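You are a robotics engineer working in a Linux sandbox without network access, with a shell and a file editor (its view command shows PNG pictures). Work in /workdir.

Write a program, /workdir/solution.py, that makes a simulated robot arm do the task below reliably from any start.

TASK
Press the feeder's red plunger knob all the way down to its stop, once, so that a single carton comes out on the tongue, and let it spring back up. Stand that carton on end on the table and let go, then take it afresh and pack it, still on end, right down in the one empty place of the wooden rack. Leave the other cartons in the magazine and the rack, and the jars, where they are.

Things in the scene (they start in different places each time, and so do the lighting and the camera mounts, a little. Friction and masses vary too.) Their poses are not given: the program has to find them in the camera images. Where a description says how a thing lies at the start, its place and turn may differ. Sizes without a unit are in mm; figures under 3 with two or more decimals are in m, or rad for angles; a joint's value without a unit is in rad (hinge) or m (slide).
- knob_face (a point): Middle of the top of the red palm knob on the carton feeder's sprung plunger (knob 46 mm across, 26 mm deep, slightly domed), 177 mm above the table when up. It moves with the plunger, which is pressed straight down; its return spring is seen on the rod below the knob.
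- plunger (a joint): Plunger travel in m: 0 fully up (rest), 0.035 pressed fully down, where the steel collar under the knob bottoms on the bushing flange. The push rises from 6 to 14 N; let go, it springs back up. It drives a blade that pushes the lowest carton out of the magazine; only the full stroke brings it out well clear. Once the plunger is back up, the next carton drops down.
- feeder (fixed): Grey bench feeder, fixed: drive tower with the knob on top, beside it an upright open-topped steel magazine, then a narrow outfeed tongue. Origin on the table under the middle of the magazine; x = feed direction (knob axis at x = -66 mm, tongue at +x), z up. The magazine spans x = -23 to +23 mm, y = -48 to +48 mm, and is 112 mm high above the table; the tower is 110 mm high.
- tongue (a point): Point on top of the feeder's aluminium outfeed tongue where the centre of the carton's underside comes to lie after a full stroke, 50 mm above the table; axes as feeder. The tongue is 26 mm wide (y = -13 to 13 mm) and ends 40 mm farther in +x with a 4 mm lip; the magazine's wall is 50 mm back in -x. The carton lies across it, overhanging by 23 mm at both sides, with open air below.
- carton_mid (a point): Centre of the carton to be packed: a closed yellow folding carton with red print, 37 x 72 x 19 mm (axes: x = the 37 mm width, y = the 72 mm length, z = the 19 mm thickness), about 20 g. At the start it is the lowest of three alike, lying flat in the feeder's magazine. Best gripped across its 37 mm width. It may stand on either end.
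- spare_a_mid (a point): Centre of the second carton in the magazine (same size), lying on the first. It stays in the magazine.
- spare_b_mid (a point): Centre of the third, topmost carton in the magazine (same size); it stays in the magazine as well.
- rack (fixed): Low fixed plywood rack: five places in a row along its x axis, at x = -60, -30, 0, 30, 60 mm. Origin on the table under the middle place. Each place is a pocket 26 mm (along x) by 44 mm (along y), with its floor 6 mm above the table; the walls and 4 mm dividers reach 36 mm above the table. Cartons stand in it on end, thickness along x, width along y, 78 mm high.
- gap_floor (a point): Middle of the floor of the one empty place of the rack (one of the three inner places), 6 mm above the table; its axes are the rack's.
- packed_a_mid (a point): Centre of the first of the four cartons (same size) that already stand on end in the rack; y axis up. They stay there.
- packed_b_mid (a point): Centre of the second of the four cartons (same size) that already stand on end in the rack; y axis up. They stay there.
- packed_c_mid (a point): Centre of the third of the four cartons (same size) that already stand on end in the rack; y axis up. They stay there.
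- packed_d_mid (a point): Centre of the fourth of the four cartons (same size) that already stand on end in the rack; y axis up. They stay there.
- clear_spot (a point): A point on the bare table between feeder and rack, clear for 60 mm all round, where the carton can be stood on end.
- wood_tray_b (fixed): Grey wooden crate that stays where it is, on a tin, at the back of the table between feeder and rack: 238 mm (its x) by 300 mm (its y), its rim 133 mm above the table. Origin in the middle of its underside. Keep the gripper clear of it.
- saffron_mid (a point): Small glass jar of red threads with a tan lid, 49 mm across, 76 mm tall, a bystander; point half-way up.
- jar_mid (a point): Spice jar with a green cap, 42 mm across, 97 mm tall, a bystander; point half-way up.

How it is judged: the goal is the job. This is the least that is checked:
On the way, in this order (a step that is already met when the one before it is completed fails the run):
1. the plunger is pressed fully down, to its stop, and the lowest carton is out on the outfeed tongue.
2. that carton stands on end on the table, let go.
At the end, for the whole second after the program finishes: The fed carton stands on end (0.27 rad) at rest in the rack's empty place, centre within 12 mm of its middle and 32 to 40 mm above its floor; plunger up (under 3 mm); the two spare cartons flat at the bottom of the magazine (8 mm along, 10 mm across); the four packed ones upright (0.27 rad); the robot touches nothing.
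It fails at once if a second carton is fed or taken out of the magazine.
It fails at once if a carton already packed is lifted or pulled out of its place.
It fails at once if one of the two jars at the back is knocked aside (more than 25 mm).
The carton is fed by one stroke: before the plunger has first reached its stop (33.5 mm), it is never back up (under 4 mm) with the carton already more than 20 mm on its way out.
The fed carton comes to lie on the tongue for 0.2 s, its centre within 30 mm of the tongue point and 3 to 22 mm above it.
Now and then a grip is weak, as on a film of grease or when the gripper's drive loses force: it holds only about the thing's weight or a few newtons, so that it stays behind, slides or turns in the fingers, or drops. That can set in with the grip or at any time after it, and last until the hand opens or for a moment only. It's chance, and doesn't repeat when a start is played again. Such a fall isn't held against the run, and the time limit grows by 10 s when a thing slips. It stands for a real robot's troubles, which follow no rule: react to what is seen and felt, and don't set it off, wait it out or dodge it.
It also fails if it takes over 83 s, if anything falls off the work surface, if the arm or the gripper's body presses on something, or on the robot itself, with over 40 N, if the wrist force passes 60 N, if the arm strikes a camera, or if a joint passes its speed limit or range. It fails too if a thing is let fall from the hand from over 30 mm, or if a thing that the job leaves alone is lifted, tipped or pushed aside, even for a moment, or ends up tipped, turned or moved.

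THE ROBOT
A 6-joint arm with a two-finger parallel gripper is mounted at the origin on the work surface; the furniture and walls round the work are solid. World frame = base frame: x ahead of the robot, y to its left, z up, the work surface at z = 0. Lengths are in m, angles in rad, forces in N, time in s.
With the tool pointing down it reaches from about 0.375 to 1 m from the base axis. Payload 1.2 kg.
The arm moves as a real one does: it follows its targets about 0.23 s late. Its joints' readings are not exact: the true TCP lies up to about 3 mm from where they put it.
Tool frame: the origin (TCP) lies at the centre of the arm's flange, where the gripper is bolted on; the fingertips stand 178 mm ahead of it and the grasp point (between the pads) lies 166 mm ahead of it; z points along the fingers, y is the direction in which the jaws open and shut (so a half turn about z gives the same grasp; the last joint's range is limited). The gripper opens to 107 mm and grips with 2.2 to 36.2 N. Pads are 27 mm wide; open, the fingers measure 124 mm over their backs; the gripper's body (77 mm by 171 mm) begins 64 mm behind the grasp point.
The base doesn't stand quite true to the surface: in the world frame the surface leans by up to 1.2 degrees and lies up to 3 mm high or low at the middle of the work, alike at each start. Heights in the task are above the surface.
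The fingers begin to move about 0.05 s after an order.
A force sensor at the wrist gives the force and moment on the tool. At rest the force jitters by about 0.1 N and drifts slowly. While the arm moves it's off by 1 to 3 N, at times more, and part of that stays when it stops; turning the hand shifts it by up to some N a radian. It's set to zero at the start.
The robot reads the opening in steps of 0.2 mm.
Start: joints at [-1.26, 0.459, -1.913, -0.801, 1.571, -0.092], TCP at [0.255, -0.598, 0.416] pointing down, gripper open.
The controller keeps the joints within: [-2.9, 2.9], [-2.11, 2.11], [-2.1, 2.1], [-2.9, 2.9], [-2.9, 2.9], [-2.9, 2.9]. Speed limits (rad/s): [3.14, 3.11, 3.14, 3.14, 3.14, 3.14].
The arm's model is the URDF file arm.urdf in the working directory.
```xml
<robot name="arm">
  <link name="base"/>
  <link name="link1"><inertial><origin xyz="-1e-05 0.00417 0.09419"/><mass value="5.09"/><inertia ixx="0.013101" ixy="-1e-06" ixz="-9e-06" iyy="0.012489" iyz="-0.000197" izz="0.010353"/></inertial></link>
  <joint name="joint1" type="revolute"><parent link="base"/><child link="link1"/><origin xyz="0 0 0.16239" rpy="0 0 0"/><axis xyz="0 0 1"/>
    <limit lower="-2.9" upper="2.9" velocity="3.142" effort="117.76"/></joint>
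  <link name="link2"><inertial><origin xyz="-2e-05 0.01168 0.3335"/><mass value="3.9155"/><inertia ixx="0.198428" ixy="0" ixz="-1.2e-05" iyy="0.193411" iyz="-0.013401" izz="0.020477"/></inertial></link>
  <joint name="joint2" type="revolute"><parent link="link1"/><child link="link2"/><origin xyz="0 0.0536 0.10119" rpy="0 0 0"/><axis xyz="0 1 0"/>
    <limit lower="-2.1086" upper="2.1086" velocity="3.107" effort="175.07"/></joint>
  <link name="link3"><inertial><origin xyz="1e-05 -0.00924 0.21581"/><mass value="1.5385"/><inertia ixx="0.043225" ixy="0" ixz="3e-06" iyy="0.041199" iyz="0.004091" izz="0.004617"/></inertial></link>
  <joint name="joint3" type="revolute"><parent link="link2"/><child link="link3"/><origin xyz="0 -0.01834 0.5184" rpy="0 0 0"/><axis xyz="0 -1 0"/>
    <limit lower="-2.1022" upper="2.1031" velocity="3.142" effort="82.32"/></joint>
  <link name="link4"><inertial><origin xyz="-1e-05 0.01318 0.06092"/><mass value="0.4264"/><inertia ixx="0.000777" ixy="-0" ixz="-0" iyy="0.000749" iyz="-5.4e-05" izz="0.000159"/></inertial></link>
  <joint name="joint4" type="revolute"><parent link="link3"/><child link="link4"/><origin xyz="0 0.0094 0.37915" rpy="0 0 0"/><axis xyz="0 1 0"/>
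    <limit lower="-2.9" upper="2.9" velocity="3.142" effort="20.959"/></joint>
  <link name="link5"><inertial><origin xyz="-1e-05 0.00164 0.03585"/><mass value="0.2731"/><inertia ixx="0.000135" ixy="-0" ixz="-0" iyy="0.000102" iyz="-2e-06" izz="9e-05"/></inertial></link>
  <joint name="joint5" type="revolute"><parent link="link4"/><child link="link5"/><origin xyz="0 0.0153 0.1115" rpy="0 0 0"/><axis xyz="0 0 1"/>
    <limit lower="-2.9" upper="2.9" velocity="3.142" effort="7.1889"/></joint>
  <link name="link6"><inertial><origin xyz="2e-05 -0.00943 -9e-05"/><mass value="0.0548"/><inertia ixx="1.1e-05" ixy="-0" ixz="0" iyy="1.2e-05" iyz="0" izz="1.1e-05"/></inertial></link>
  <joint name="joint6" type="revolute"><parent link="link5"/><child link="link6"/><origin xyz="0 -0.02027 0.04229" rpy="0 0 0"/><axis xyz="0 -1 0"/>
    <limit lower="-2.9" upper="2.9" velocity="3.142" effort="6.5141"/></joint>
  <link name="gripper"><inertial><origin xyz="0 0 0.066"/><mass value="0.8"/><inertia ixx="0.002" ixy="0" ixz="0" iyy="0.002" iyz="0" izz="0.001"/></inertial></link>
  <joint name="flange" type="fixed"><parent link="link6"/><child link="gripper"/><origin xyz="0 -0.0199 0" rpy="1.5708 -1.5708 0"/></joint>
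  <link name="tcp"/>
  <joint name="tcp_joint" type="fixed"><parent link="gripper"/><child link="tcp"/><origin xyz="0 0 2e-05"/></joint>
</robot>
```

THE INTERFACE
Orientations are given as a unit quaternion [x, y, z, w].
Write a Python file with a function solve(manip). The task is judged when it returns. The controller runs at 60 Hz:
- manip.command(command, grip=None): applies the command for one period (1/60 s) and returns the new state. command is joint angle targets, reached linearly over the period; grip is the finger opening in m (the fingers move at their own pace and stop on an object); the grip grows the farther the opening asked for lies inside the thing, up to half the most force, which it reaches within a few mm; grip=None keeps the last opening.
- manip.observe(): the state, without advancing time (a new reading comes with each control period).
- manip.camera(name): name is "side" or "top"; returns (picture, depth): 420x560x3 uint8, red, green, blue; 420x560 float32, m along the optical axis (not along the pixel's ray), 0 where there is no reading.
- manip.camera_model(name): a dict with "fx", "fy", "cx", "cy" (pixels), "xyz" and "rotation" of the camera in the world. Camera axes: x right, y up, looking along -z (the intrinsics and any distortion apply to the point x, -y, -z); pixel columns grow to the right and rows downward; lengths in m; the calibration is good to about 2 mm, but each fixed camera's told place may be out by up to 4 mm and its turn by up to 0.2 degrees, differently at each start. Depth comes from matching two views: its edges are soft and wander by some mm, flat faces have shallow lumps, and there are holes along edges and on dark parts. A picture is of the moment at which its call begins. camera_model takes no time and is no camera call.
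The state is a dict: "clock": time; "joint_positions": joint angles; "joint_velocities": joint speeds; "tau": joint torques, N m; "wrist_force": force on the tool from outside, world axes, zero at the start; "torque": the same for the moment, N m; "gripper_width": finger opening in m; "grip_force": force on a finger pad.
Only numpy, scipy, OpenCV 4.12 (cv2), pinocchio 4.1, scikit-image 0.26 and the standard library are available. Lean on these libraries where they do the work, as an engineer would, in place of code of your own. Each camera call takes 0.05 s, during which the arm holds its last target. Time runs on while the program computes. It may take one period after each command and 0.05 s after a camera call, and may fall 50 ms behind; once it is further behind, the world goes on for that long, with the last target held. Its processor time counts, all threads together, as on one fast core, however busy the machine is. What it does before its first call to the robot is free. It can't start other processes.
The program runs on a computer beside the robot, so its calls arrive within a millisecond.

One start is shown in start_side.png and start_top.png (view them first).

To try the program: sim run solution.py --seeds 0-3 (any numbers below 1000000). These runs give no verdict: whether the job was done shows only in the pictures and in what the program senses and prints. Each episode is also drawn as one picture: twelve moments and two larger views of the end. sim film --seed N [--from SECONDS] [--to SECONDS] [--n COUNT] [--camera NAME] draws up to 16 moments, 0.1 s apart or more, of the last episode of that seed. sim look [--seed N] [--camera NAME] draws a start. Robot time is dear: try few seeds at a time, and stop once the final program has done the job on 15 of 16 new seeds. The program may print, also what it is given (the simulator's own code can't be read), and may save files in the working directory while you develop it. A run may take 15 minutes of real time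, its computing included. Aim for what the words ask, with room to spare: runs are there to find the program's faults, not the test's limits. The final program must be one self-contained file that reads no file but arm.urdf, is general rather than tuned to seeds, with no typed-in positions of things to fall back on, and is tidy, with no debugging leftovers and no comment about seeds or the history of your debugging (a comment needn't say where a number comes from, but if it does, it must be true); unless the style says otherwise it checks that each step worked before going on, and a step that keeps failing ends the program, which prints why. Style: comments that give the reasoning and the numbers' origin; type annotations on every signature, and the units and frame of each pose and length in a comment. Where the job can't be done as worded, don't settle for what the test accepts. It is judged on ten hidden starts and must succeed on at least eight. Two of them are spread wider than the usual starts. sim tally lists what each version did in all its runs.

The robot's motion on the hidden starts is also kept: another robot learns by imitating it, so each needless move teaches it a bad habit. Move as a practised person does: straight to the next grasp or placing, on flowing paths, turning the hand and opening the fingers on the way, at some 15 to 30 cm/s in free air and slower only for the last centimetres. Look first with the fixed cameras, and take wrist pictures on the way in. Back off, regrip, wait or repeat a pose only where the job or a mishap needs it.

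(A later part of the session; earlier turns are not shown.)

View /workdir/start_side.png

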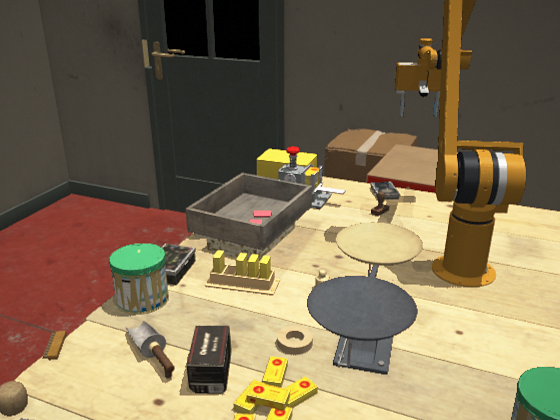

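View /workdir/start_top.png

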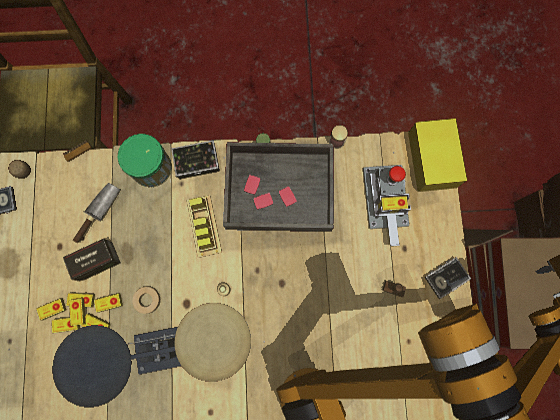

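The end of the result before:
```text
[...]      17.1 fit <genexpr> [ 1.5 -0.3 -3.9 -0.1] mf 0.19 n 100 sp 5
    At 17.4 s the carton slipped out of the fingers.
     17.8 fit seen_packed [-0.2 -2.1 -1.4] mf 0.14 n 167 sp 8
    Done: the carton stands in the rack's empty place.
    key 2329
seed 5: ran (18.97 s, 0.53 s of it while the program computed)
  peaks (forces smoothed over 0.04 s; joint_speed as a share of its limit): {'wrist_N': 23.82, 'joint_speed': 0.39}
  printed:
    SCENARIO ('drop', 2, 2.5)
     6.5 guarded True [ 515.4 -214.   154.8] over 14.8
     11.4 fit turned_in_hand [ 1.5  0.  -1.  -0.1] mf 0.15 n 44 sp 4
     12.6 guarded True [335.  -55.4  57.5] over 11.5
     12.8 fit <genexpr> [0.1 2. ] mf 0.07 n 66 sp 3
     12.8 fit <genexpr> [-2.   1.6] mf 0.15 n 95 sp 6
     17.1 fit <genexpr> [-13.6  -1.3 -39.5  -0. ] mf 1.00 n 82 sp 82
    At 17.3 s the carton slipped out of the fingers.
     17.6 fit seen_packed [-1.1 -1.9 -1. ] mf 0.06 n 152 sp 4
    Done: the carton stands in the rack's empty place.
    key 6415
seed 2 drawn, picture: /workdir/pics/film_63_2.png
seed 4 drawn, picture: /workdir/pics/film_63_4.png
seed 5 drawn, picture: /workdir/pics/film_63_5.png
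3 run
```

```bash
cd /workdir && export OMP_NUM_THREADS=1; rm -f hook.py hook_off.py; awk 'length>110{print FNR": "$0}' solution.py; python - <<'E'
import ast,re
s=open('solution.py').read();t=ast.parse(s)
for n in ast.walk(t):
    if isinstance(n,ast.FunctionDef):
        if n.returns is None or any(a.annotation is None and a.arg!='self' for a in n.args.args): print('untyped',n.name)
        if len(re.findall(r'\b'+n.name+r'\b',s))<2: print('unused',n.name)
for n in t.body:
    if isinstance(n,ast.Assign):
        for x in ast.walk(n.targets[0]):
            if isinstance(x,ast.Name) and len(re.findall(r'\b'+x.id+r'\b',s))<2: print('unused',x.id)
E
grep -niE 'seed|debug|todo' solution.py; sed -n '/def arc/,/def set_down/p;/def find_carton/,/^KINEM/p' solution.py; sim run solution.py --seeds 100-107
```

```text
435:     starts = Rotation.from_euler("yxz", grid((0, 45, 90, 135), (0, 40, 70), range(0, 360, 45)), True).as_matrix()
    def arc(self, start: Array, goal: Array, arrive: Array, extra: Array, laden: bool) -> Array:
        """Hand poses on the shortest clear curve that sets out upwards and comes in along
        `arrive`. `extra` points (m, hand frame) must keep clear too. If `laden`, it keeps over
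        open table where it can, so that a carton that slips can be got at again."""
        u = np.linspace(0, 1, 41)[:, None]
        a, b = start[:3, 3], goal[:3, 3]
        inward = -unit((a + b) * (1, 1, 0))
        span = np.linalg.norm(b - a)
        curves = np.array([
            (1 - u)**3 * a + 3 * u * (1 - u)**2 * (a + first * UP)
            + 3 * u**2 * (1 - u) * (b - last * arrive) + u**3 * b
            + 16 * u**2 * (1 - u)**2 * bow * inward
            for first, last, bow in grid((0.12 * span, 0.3 * span, 0.6 * span, max(span, 0.25)),
                                         span * np.array([0.15, 0.3, 0.6]),
                                         (-0.06, -0.025, 0, 0.025, 0.05, 0.09))])
        paths = pose(curves, turning(start, goal, u * u * (3 - 2 * u)))
        clear = self.clearance(paths.reshape(-1, 4, 4), extra, 0.02).reshape(len(paths), -1)
        # Nothing may come within 4 mm, unless an end of the path already does.
        least = np.clip(clear[0, [0, -1]].min() - 0.001, -0.01, 0.004)
        usable = (clear > least).all(1)
        if not usable.any():
            raise Failure("there is no clear path within reach to the next pose")
        lengths = np.linalg.norm(np.diff(curves, axis=1), axis=-1).sum(1)
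        # 1 mm of clearance lacking at one of the 41 checks weighs as much as 2.5 mm of path, and
        # far more under 12 mm, which the errors of camera and arm can use up.
        cost = lengths + (2.5 * (self.AMPLE - clear) + 30 * np.maximum(0.012 - clear, 0)).sum(1)
        if laden:
            cost += 8 * np.maximum(0.08 - self.space.distance(curves * (1, 1, 0)), 0).mean(1)
        return paths[usable][np.argmin(cost[usable])]

    def set_down(self, held: Array, rests: Array, start: Array, onward: Array,
    def find_carton(self, in_sight: float) -> Array | None:
        """Pose of the one newly yellow thing in the top picture: on one of its faces, or leaning
        on something. None unless the share `in_sight` of it shows."""
        shot = self.look("top")
        cloud = shot.cloud()
        new = (shot.yellow()[0] > 0.5) & ~self.other_yellow("top", shot)
        # The spare cartons have dropped in the magazine, and so show a new edge.
        spare = (np.abs(place(np.linalg.inv(self.feeder), cloud)[..., :2]) < (0.035, 0.06)).all(-1)
        new &= (np.abs(cloud[..., 2] - 0.07) < 0.09) & ~spare
        found = []
        for blob in blobs(cv2.morphologyEx(new.astype(np.uint8), cv2.MORPH_CLOSE, np.ones((5, 5))), 50)[:2]:
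            height = np.median(cloud[blob, 2])
            centre, yaw, _ = long_axis(shot.at_height(blob, height))
            point = np.append(centre, height - 0.01)
            outline = self.outline("top", point, 0.06, shot)
            guesses = []  # poses, each with a handicap for the freedom it had to fit
            for axes, support, leaning in self.ways_to_lie(centre, yaw):
                def posed(v: Array) -> Array:
                    """Moved by v[:2] (m), turned by v[2] and pitched by v[3] (rad), still resting."""
                    return resting(centre + v[:2], turn(UP, v[2]) @ axes @ turn((1, 0, 0), v[3]), support)

                spread = (0.01, 0.01, 0.3, 0.2 if leaning else 1e-4)
                guesses.append((posed(outline.fit(lambda v: carton_box(posed(v)), spread)), 0.08 * leaning))
            if self.at_rack(centre):  # it can lodge at any angle there, and both cameras see it
                guesses.append((tumbled(outline, self.outline("side", point, 0.06), blob, point), 0.03))
            for carton, handicap in guesses:
                box, gaps = carton_box(carton), np.abs(depth_gaps(shot, blob, carton))
                # 1 cm of depth unexplained weighs as much as a twelfth of the outline.
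                misfit = outline.misfit(box) + 8 * (np.median(gaps) if len(gaps) else 0.0) + handicap
                area = cv2.contourArea(cv2.convexHull(shot.project(box[0]).astype(np.float32)))
                found.append((misfit, outline.drawn(box).sum() / area, carton))
        misfit, share, carton = min(found, key=lambda f: f[0], default=(1.0, 0.0, None))
        if misfit > 0.65 or share < in_sight:
            return None
        self.stood |= is_upright(carton) and carton[2, 3] < CARTON[1] / 2 + 0.001
        return carton

    def at_rack(self, centre: Array) -> bool:
        """Whether a carton seen at `centre` (x, y in m) may be resting on the rack."""
        return bool((np.abs((centre - self.rack[:2, 3]) @ self.rack[:2, :2]) < (0.1, 0.04)).all())

    def ways_to_lie(self, centre: Array, yaw: float) -> list[tuple[Array, float, bool]]:
        """For a carton seen at `centre` (x, y in m), longest along `yaw` (rad): the rotations it
        may have, each with the height (m) it rests on and whether it leans."""
        point = np.append(centre, 0.0)
        under = self.planner.space.height(point)
        supports = [0.0] if under < 0.02 else [0.0, TONGUE_TOP if abs(under - TONGUE_TOP) < 0.012 else under]
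        if self.at_rack(centre):
            in_gap = np.linalg.norm(centre - self.seated()[:2, 3]) < 0.025
            supports = [RACK_FLOOR if in_gap else 0.0, RACK_WALL, RACK_TOP]
        flat = turn(UP, yaw + np.pi / 2)
        ways = [(axes, support, False) for support in supports
                for axes in (flat, flat @ turn((0, 1, 0), np.pi / 2), on_end(yaw), on_end(yaw + np.pi / 2))]
        if self.planner.space.distance(point) < 0.045:  # there is something to lean on
            ways += [(turn(UP, yaw + side) @ turn((1, 0, 0), pitch), supports[0], True)
                     for side in (0, np.pi / 2) for pitch in (-1.0, -0.5, 0.5, 1.0)]
        return ways


KINEMATICS = Kinematics()
seed 100: ran (20.73 s, 0.45 s of it while the program computed)
  peaks (forces smoothed over 0.04 s; joint_speed as a share of its limit): {'wrist_N': 22.8, 'joint_speed': 0.39}
  printed:
    Done: the carton stands in the rack's empty place.
seed 101: ran (21.24 s, 0.42 s of it while the program computed)
  peaks (forces smoothed over 0.04 s; joint_speed as a share of its limit): {'wrist_N': 23.7, 'joint_speed': 0.4}
  printed:
    Done: the carton stands in the rack's empty place.
seed 102: ran (21.28 s, 0.27 s of it while the program computed)
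  peaks (forces smoothed over 0.04 s; joint_speed as a share of its limit): {'wrist_N': 23.45, 'joint_speed': 0.4}
  printed:
    Done: the carton stands in the rack's empty place.
seed 103: ran (21.65 s, 0.42 s of it while the program computed)
  peaks (forces smoothed over 0.04 s; joint_speed as a share of its limit): {'wrist_N': 23.44, 'joint_speed': 0.39}
  printed:
    Done: the carton stands in the rack's empty place.
seed 104: ran (21.38 s, 0.4 s of it while the program computed)
  peaks (forces smoothed over 0.04 s; joint_speed as a share of its limit): {'wrist_N': 24.09, 'joint_speed': 0.4}
  printed:
    Done: the carton stands in the rack's empty place.
seed 105: ran (21.27 s, 0.34 s of it while the program computed)
  peaks (forces smoothed over 0.04 s; joint_speed as a share of its limit): {'wrist_N': 23.16, 'joint_speed': 0.39}
  printed:
    Done: the carton stands in the rack's empty place.
seed 106: ran (21.21 s, 0.41 s of it while the program computed)
  peaks (forces smoothed over 0.04 s; joint_speed as a share of its limit): {'wrist_N': 23.06, 'joint_speed': 0.35}
  printed:
    Done: the carton stands in the rack's empty place.
seed 107: ran (21.15 s, 0.38 s of it while the program computed)
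  peaks (forces smoothed over 0.04 s; joint_speed as a share of its limit): {'wrist_N': 23.82, 'joint_speed': 0.37}
  printed:
    Done: the carton stands in the rack's empty place.
seed 100 drawn, picture: /workdir/pics/film_71_100.png
seed 101 drawn, picture: /workdir/pics/film_71_101.png
seed 102 drawn, picture: /workdir/pics/film_71_102.png
seed 103 drawn, picture: /workdir/pics/film_71_103.png
seed 104 drawn, picture: /workdir/pics/film_71_104.png
seed 105 drawn, picture: /workdir/pics/film_71_105.png
seed 106 drawn, picture: /workdir/pics/film_71_106.png
seed 107 drawn, picture: /workdir/pics/film_71_107.png
8 run
```

```bash
cd /workdir && sim run solution.py --seeds 108-115; python - <<'E'
import cv2,glob,numpy as np
f=[sorted(glob.glob('pics/film_*_%d.png'%s))[-1] for s in range(100,116)]
for k in (0,1):
    t=[]
    for s,p in zip(range(100+8*k,116),f[8*k:8*k+8]):
        I=cv2.imread(p)[675:].copy();I=np.hstack([I[100:400,60:540],I[130:430,650:1130]]);cv2.putText(I,str(s),(5,25),0,.9,(0,255,0),2);t.append(I)
    cv2.imwrite('pics/end%d.png'%k,np.vstack([np.hstack(t[i:i+2]) for i in range(0,8,2)]))
E
```

View /workdir/pics/end0.png

View /workdir/pics/end1.png

```text
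seed 108: ran (20.78 s, 0.43 s of it while the program computed)
  peaks (forces smoothed over 0.04 s; joint_speed as a share of its limit): {'wrist_N': 23.59, 'joint_speed': 0.4}
  printed:
    Done: the carton stands in the rack's empty place.
seed 109: ran (21.01 s, 0.38 s of it while the program computed)
  peaks (forces smoothed over 0.04 s; joint_speed as a share of its limit): {'wrist_N': 23.61, 'joint_speed': 0.4}
  printed:
    Done: the carton stands in the rack's empty place.
seed 110: ran (21.48 s, 0.42 s of it while the program computed)
  peaks (forces smoothed over 0.04 s; joint_speed as a share of its limit): {'wrist_N': 22.64, 'joint_speed': 0.35}
  printed:
    Done: the carton stands in the rack's empty place.
seed 111: ran (21.92 s, 0.44 s of it while the program computed)
  peaks (forces smoothed over 0.04 s; joint_speed as a share of its limit): {'wrist_N': 23.13, 'joint_speed': 0.39}
  printed:
    Done: the carton stands in the rack's empty place.
seed 112: ran (21.52 s, 0.41 s of it while the program computed)
  peaks (forces smoothed over 0.04 s; joint_speed as a share of its limit): {'wrist_N': 23.86, 'joint_speed': 0.39}
  printed:
    Done: the carton stands in the rack's empty place.
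seed 113: ran (21.49 s, 0.36 s of it while the program computed)
  peaks (forces smoothed over 0.04 s; joint_speed as a share of its limit): {'wrist_N': 22.84, 'joint_speed': 0.36}
  printed:
    Done: the carton stands in the rack's empty place.
seed 114: ran (21.63 s, 0.45 s of it while the program computed)
  peaks (forces smoothed over 0.04 s; joint_speed as a share of its limit): {'wrist_N': 23.11, 'joint_speed': 0.4}
  printed:
    Done: the carton stands in the rack's empty place.
seed 115: ran (21.26 s, 0.39 s of it while the program computed)
  peaks (forces smoothed over 0.04 s; joint_speed as a share of its limit): {'wrist_N': 23.11, 'joint_speed': 0.34}
  printed:
    Done: the carton stands in the rack's empty place.
seed 108 drawn, picture: /workdir/pics/film_79_108.png
seed 109 drawn, picture: /workdir/pics/film_79_109.png
seed 110 drawn, picture: /workdir/pics/film_79_110.png
seed 111 drawn, picture: /workdir/pics/film_79_111.png
seed 112 drawn, picture: /workdir/pics/film_79_112.png
seed 113 drawn, picture: /workdir/pics/film_79_113.png
seed 114 drawn, picture: /workdir/pics/film_79_114.png
seed 115 drawn, picture: /workdir/pics/film_79_115.png
8 run
```

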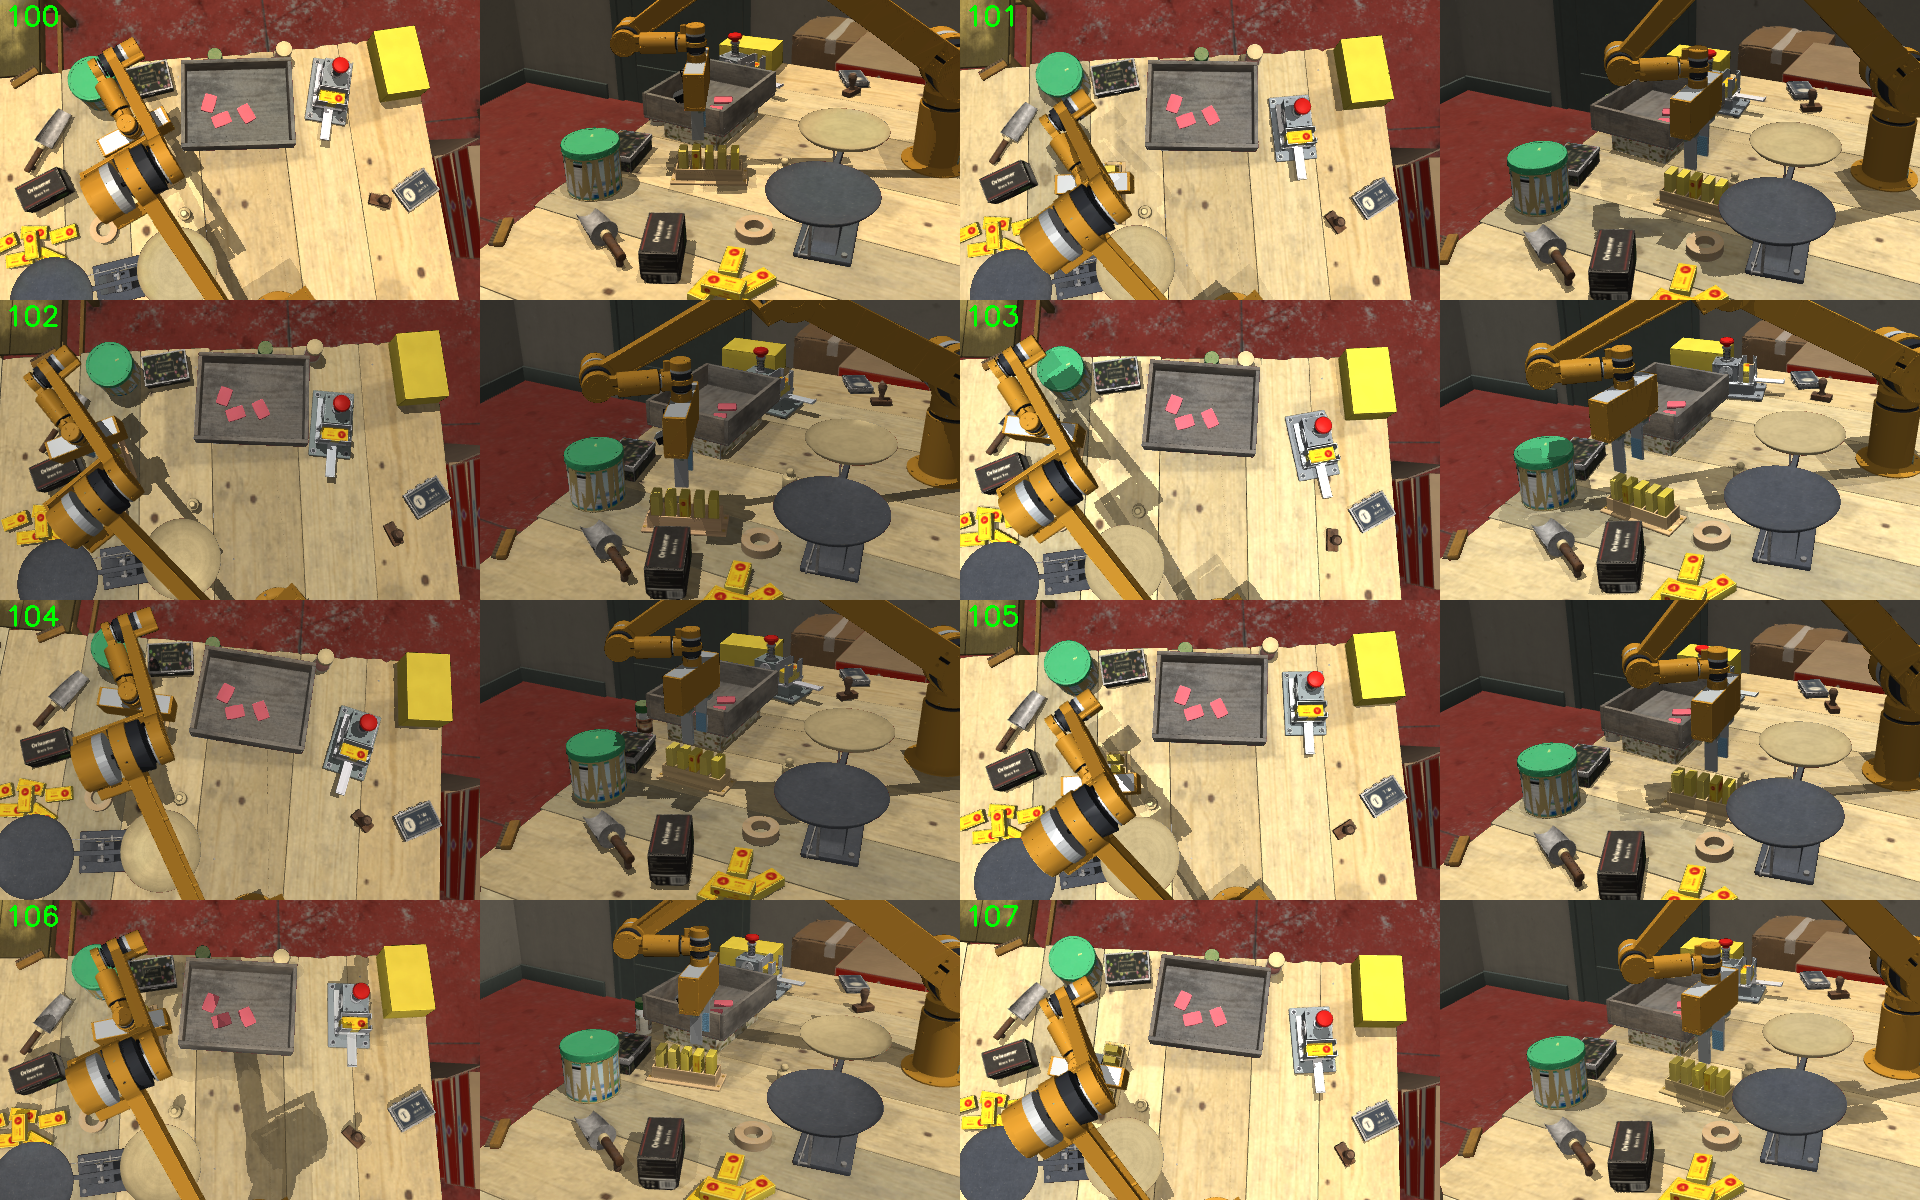

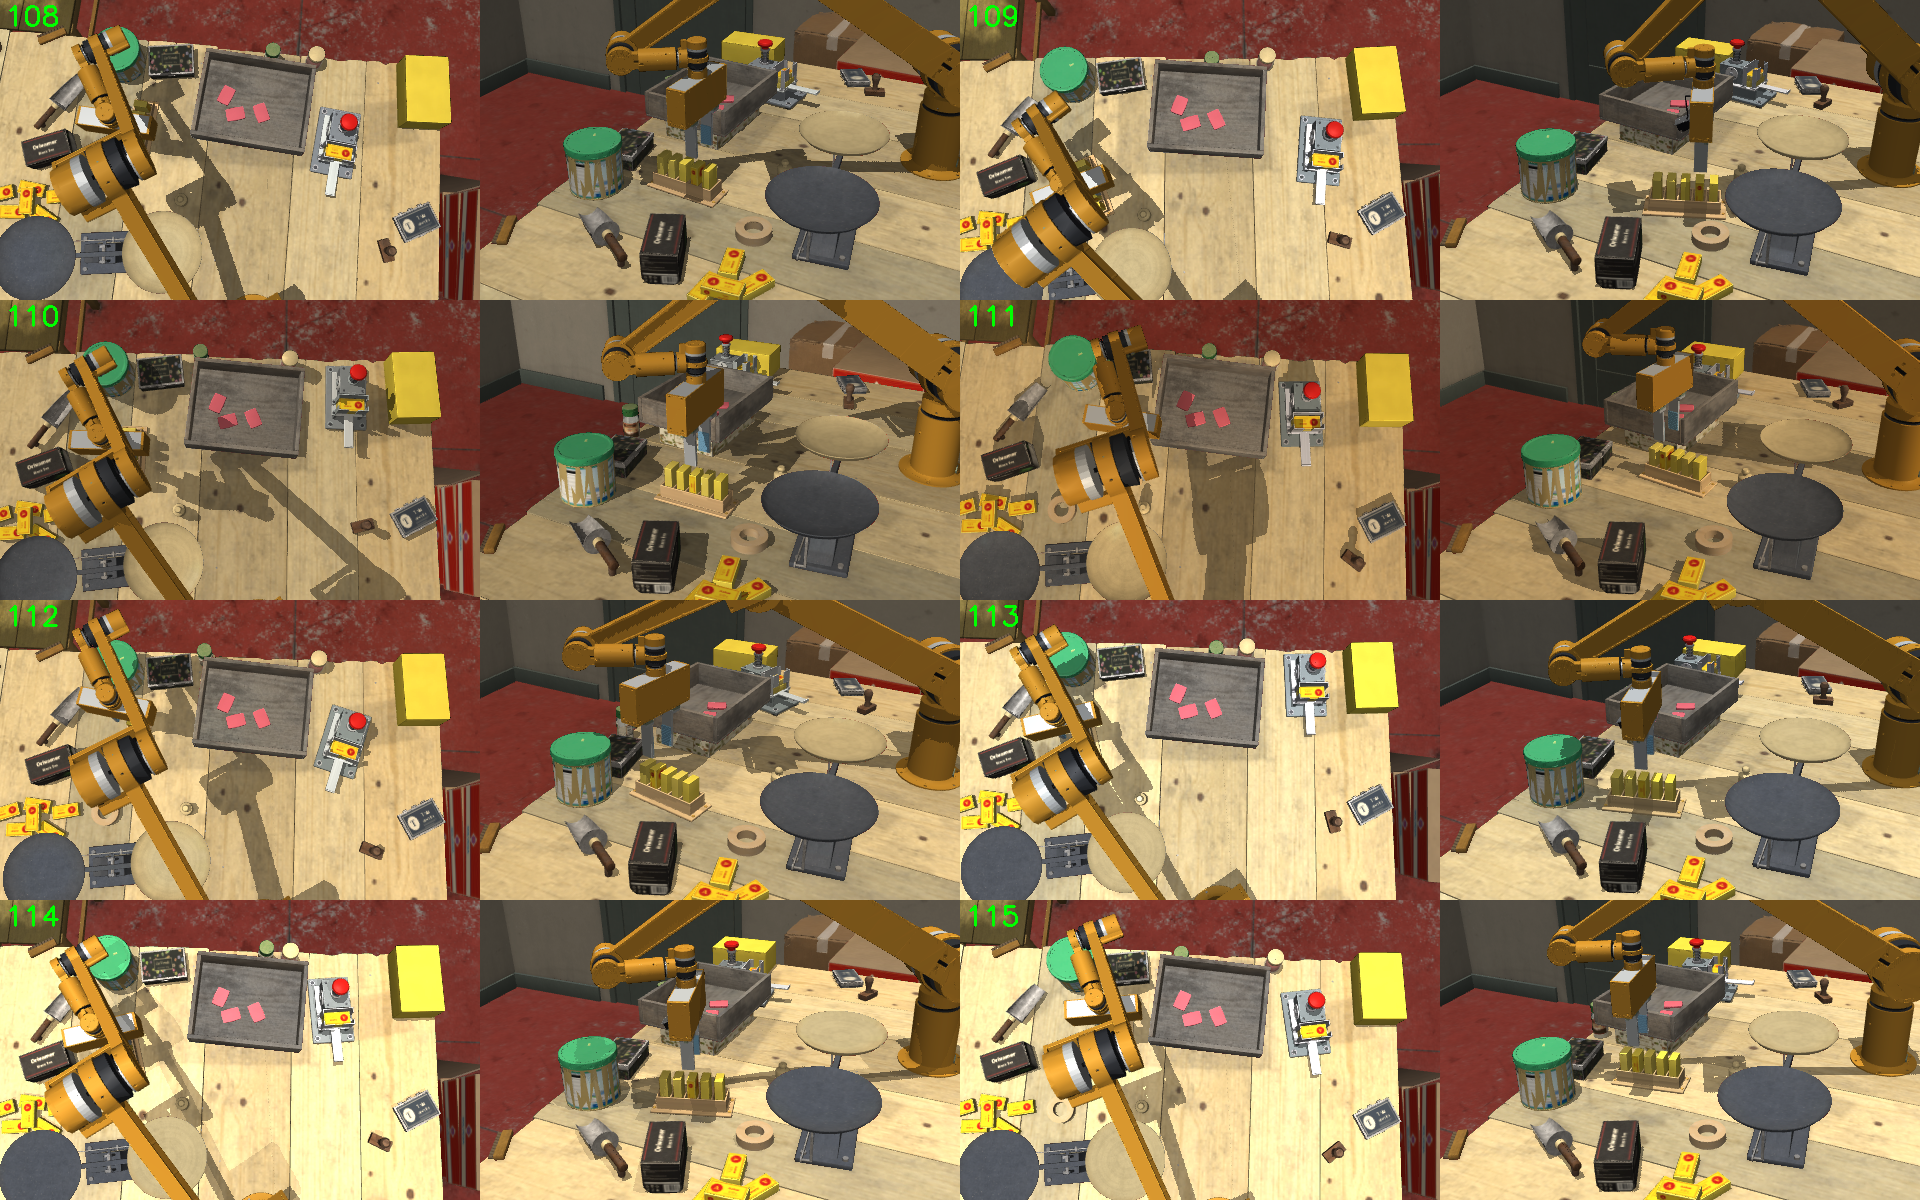

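```bash
cd /workdir && sim tally | tail -40; p=$(sim film --seed 110 --from 11.8 --to 15.4 --n 12 --camera side | sed 's/.*: //'); cp $p pics/last.png
```

View /workdir/pics/last.png

```text
version 1, grab.py: 8 runs, on seeds 0-7; peak wrist force 0 N, highest fall 0 mm, largest shift of a thing to be left alone 0 mm
version 2, probe.py: 1 runs, on seeds 2; peak wrist force 5 N, highest fall 0 mm, largest shift of a thing to be left alone 0 mm
version 3, dev.py: 7 runs, on seeds 0-6; peak wrist force 24 N, highest fall 3 mm, largest shift of a thing to be left alone 0 mm
version 4, dev.py: 6 runs, on seeds 0,5-9; peak wrist force 24 N, highest fall 12 mm, largest shift of a thing to be left alone 0 mm
version 5, dev.py: 8 runs, on seeds 0-7; peak wrist force 35 N, highest fall 81 mm, largest shift of a thing to be left alone 3 mm
version 6, dev.py: 5 runs, on seeds 0,2-5; peak wrist force 24 N, highest fall 63 mm, largest shift of a thing to be left alone 0 mm
version 7, dev.py: 28 runs, on seeds 1-2,4-5,10-21; peak wrist force 62 N, highest fall 84 mm, largest shift of a thing to be left alone 7 mm
version 8, solution.py as it stands: 16 runs, on seeds 100-115; peak wrist force 24 N, highest fall 4 mm, largest shift of a thing to be left alone 1 mm
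```

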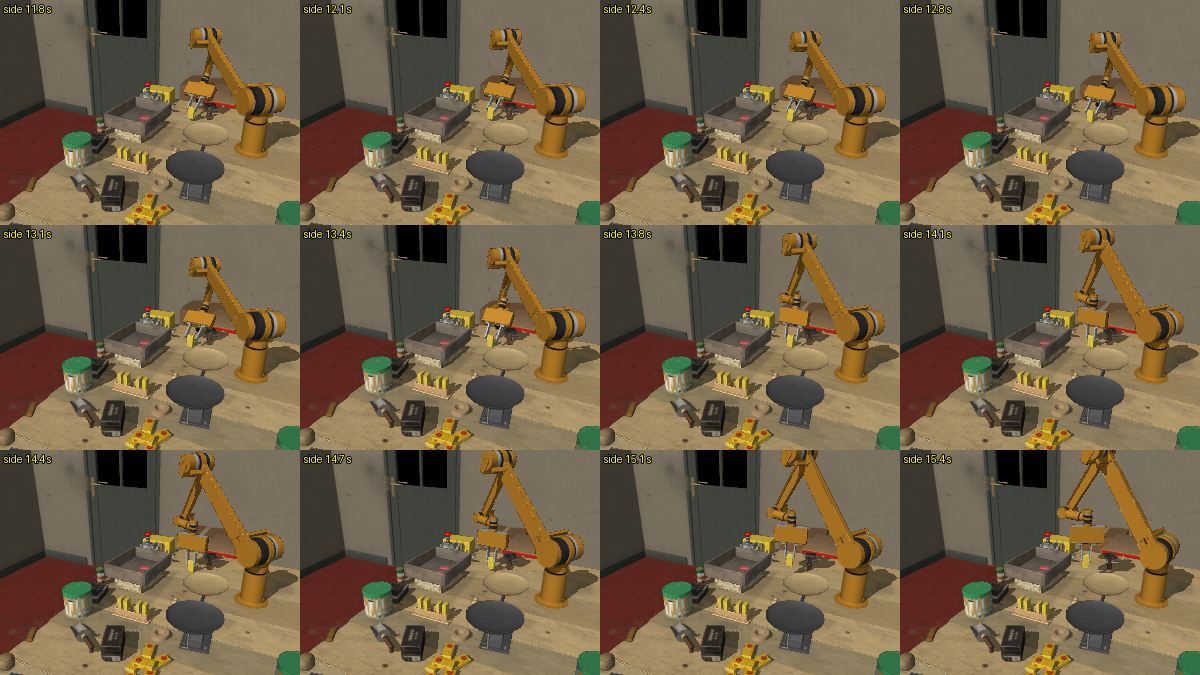

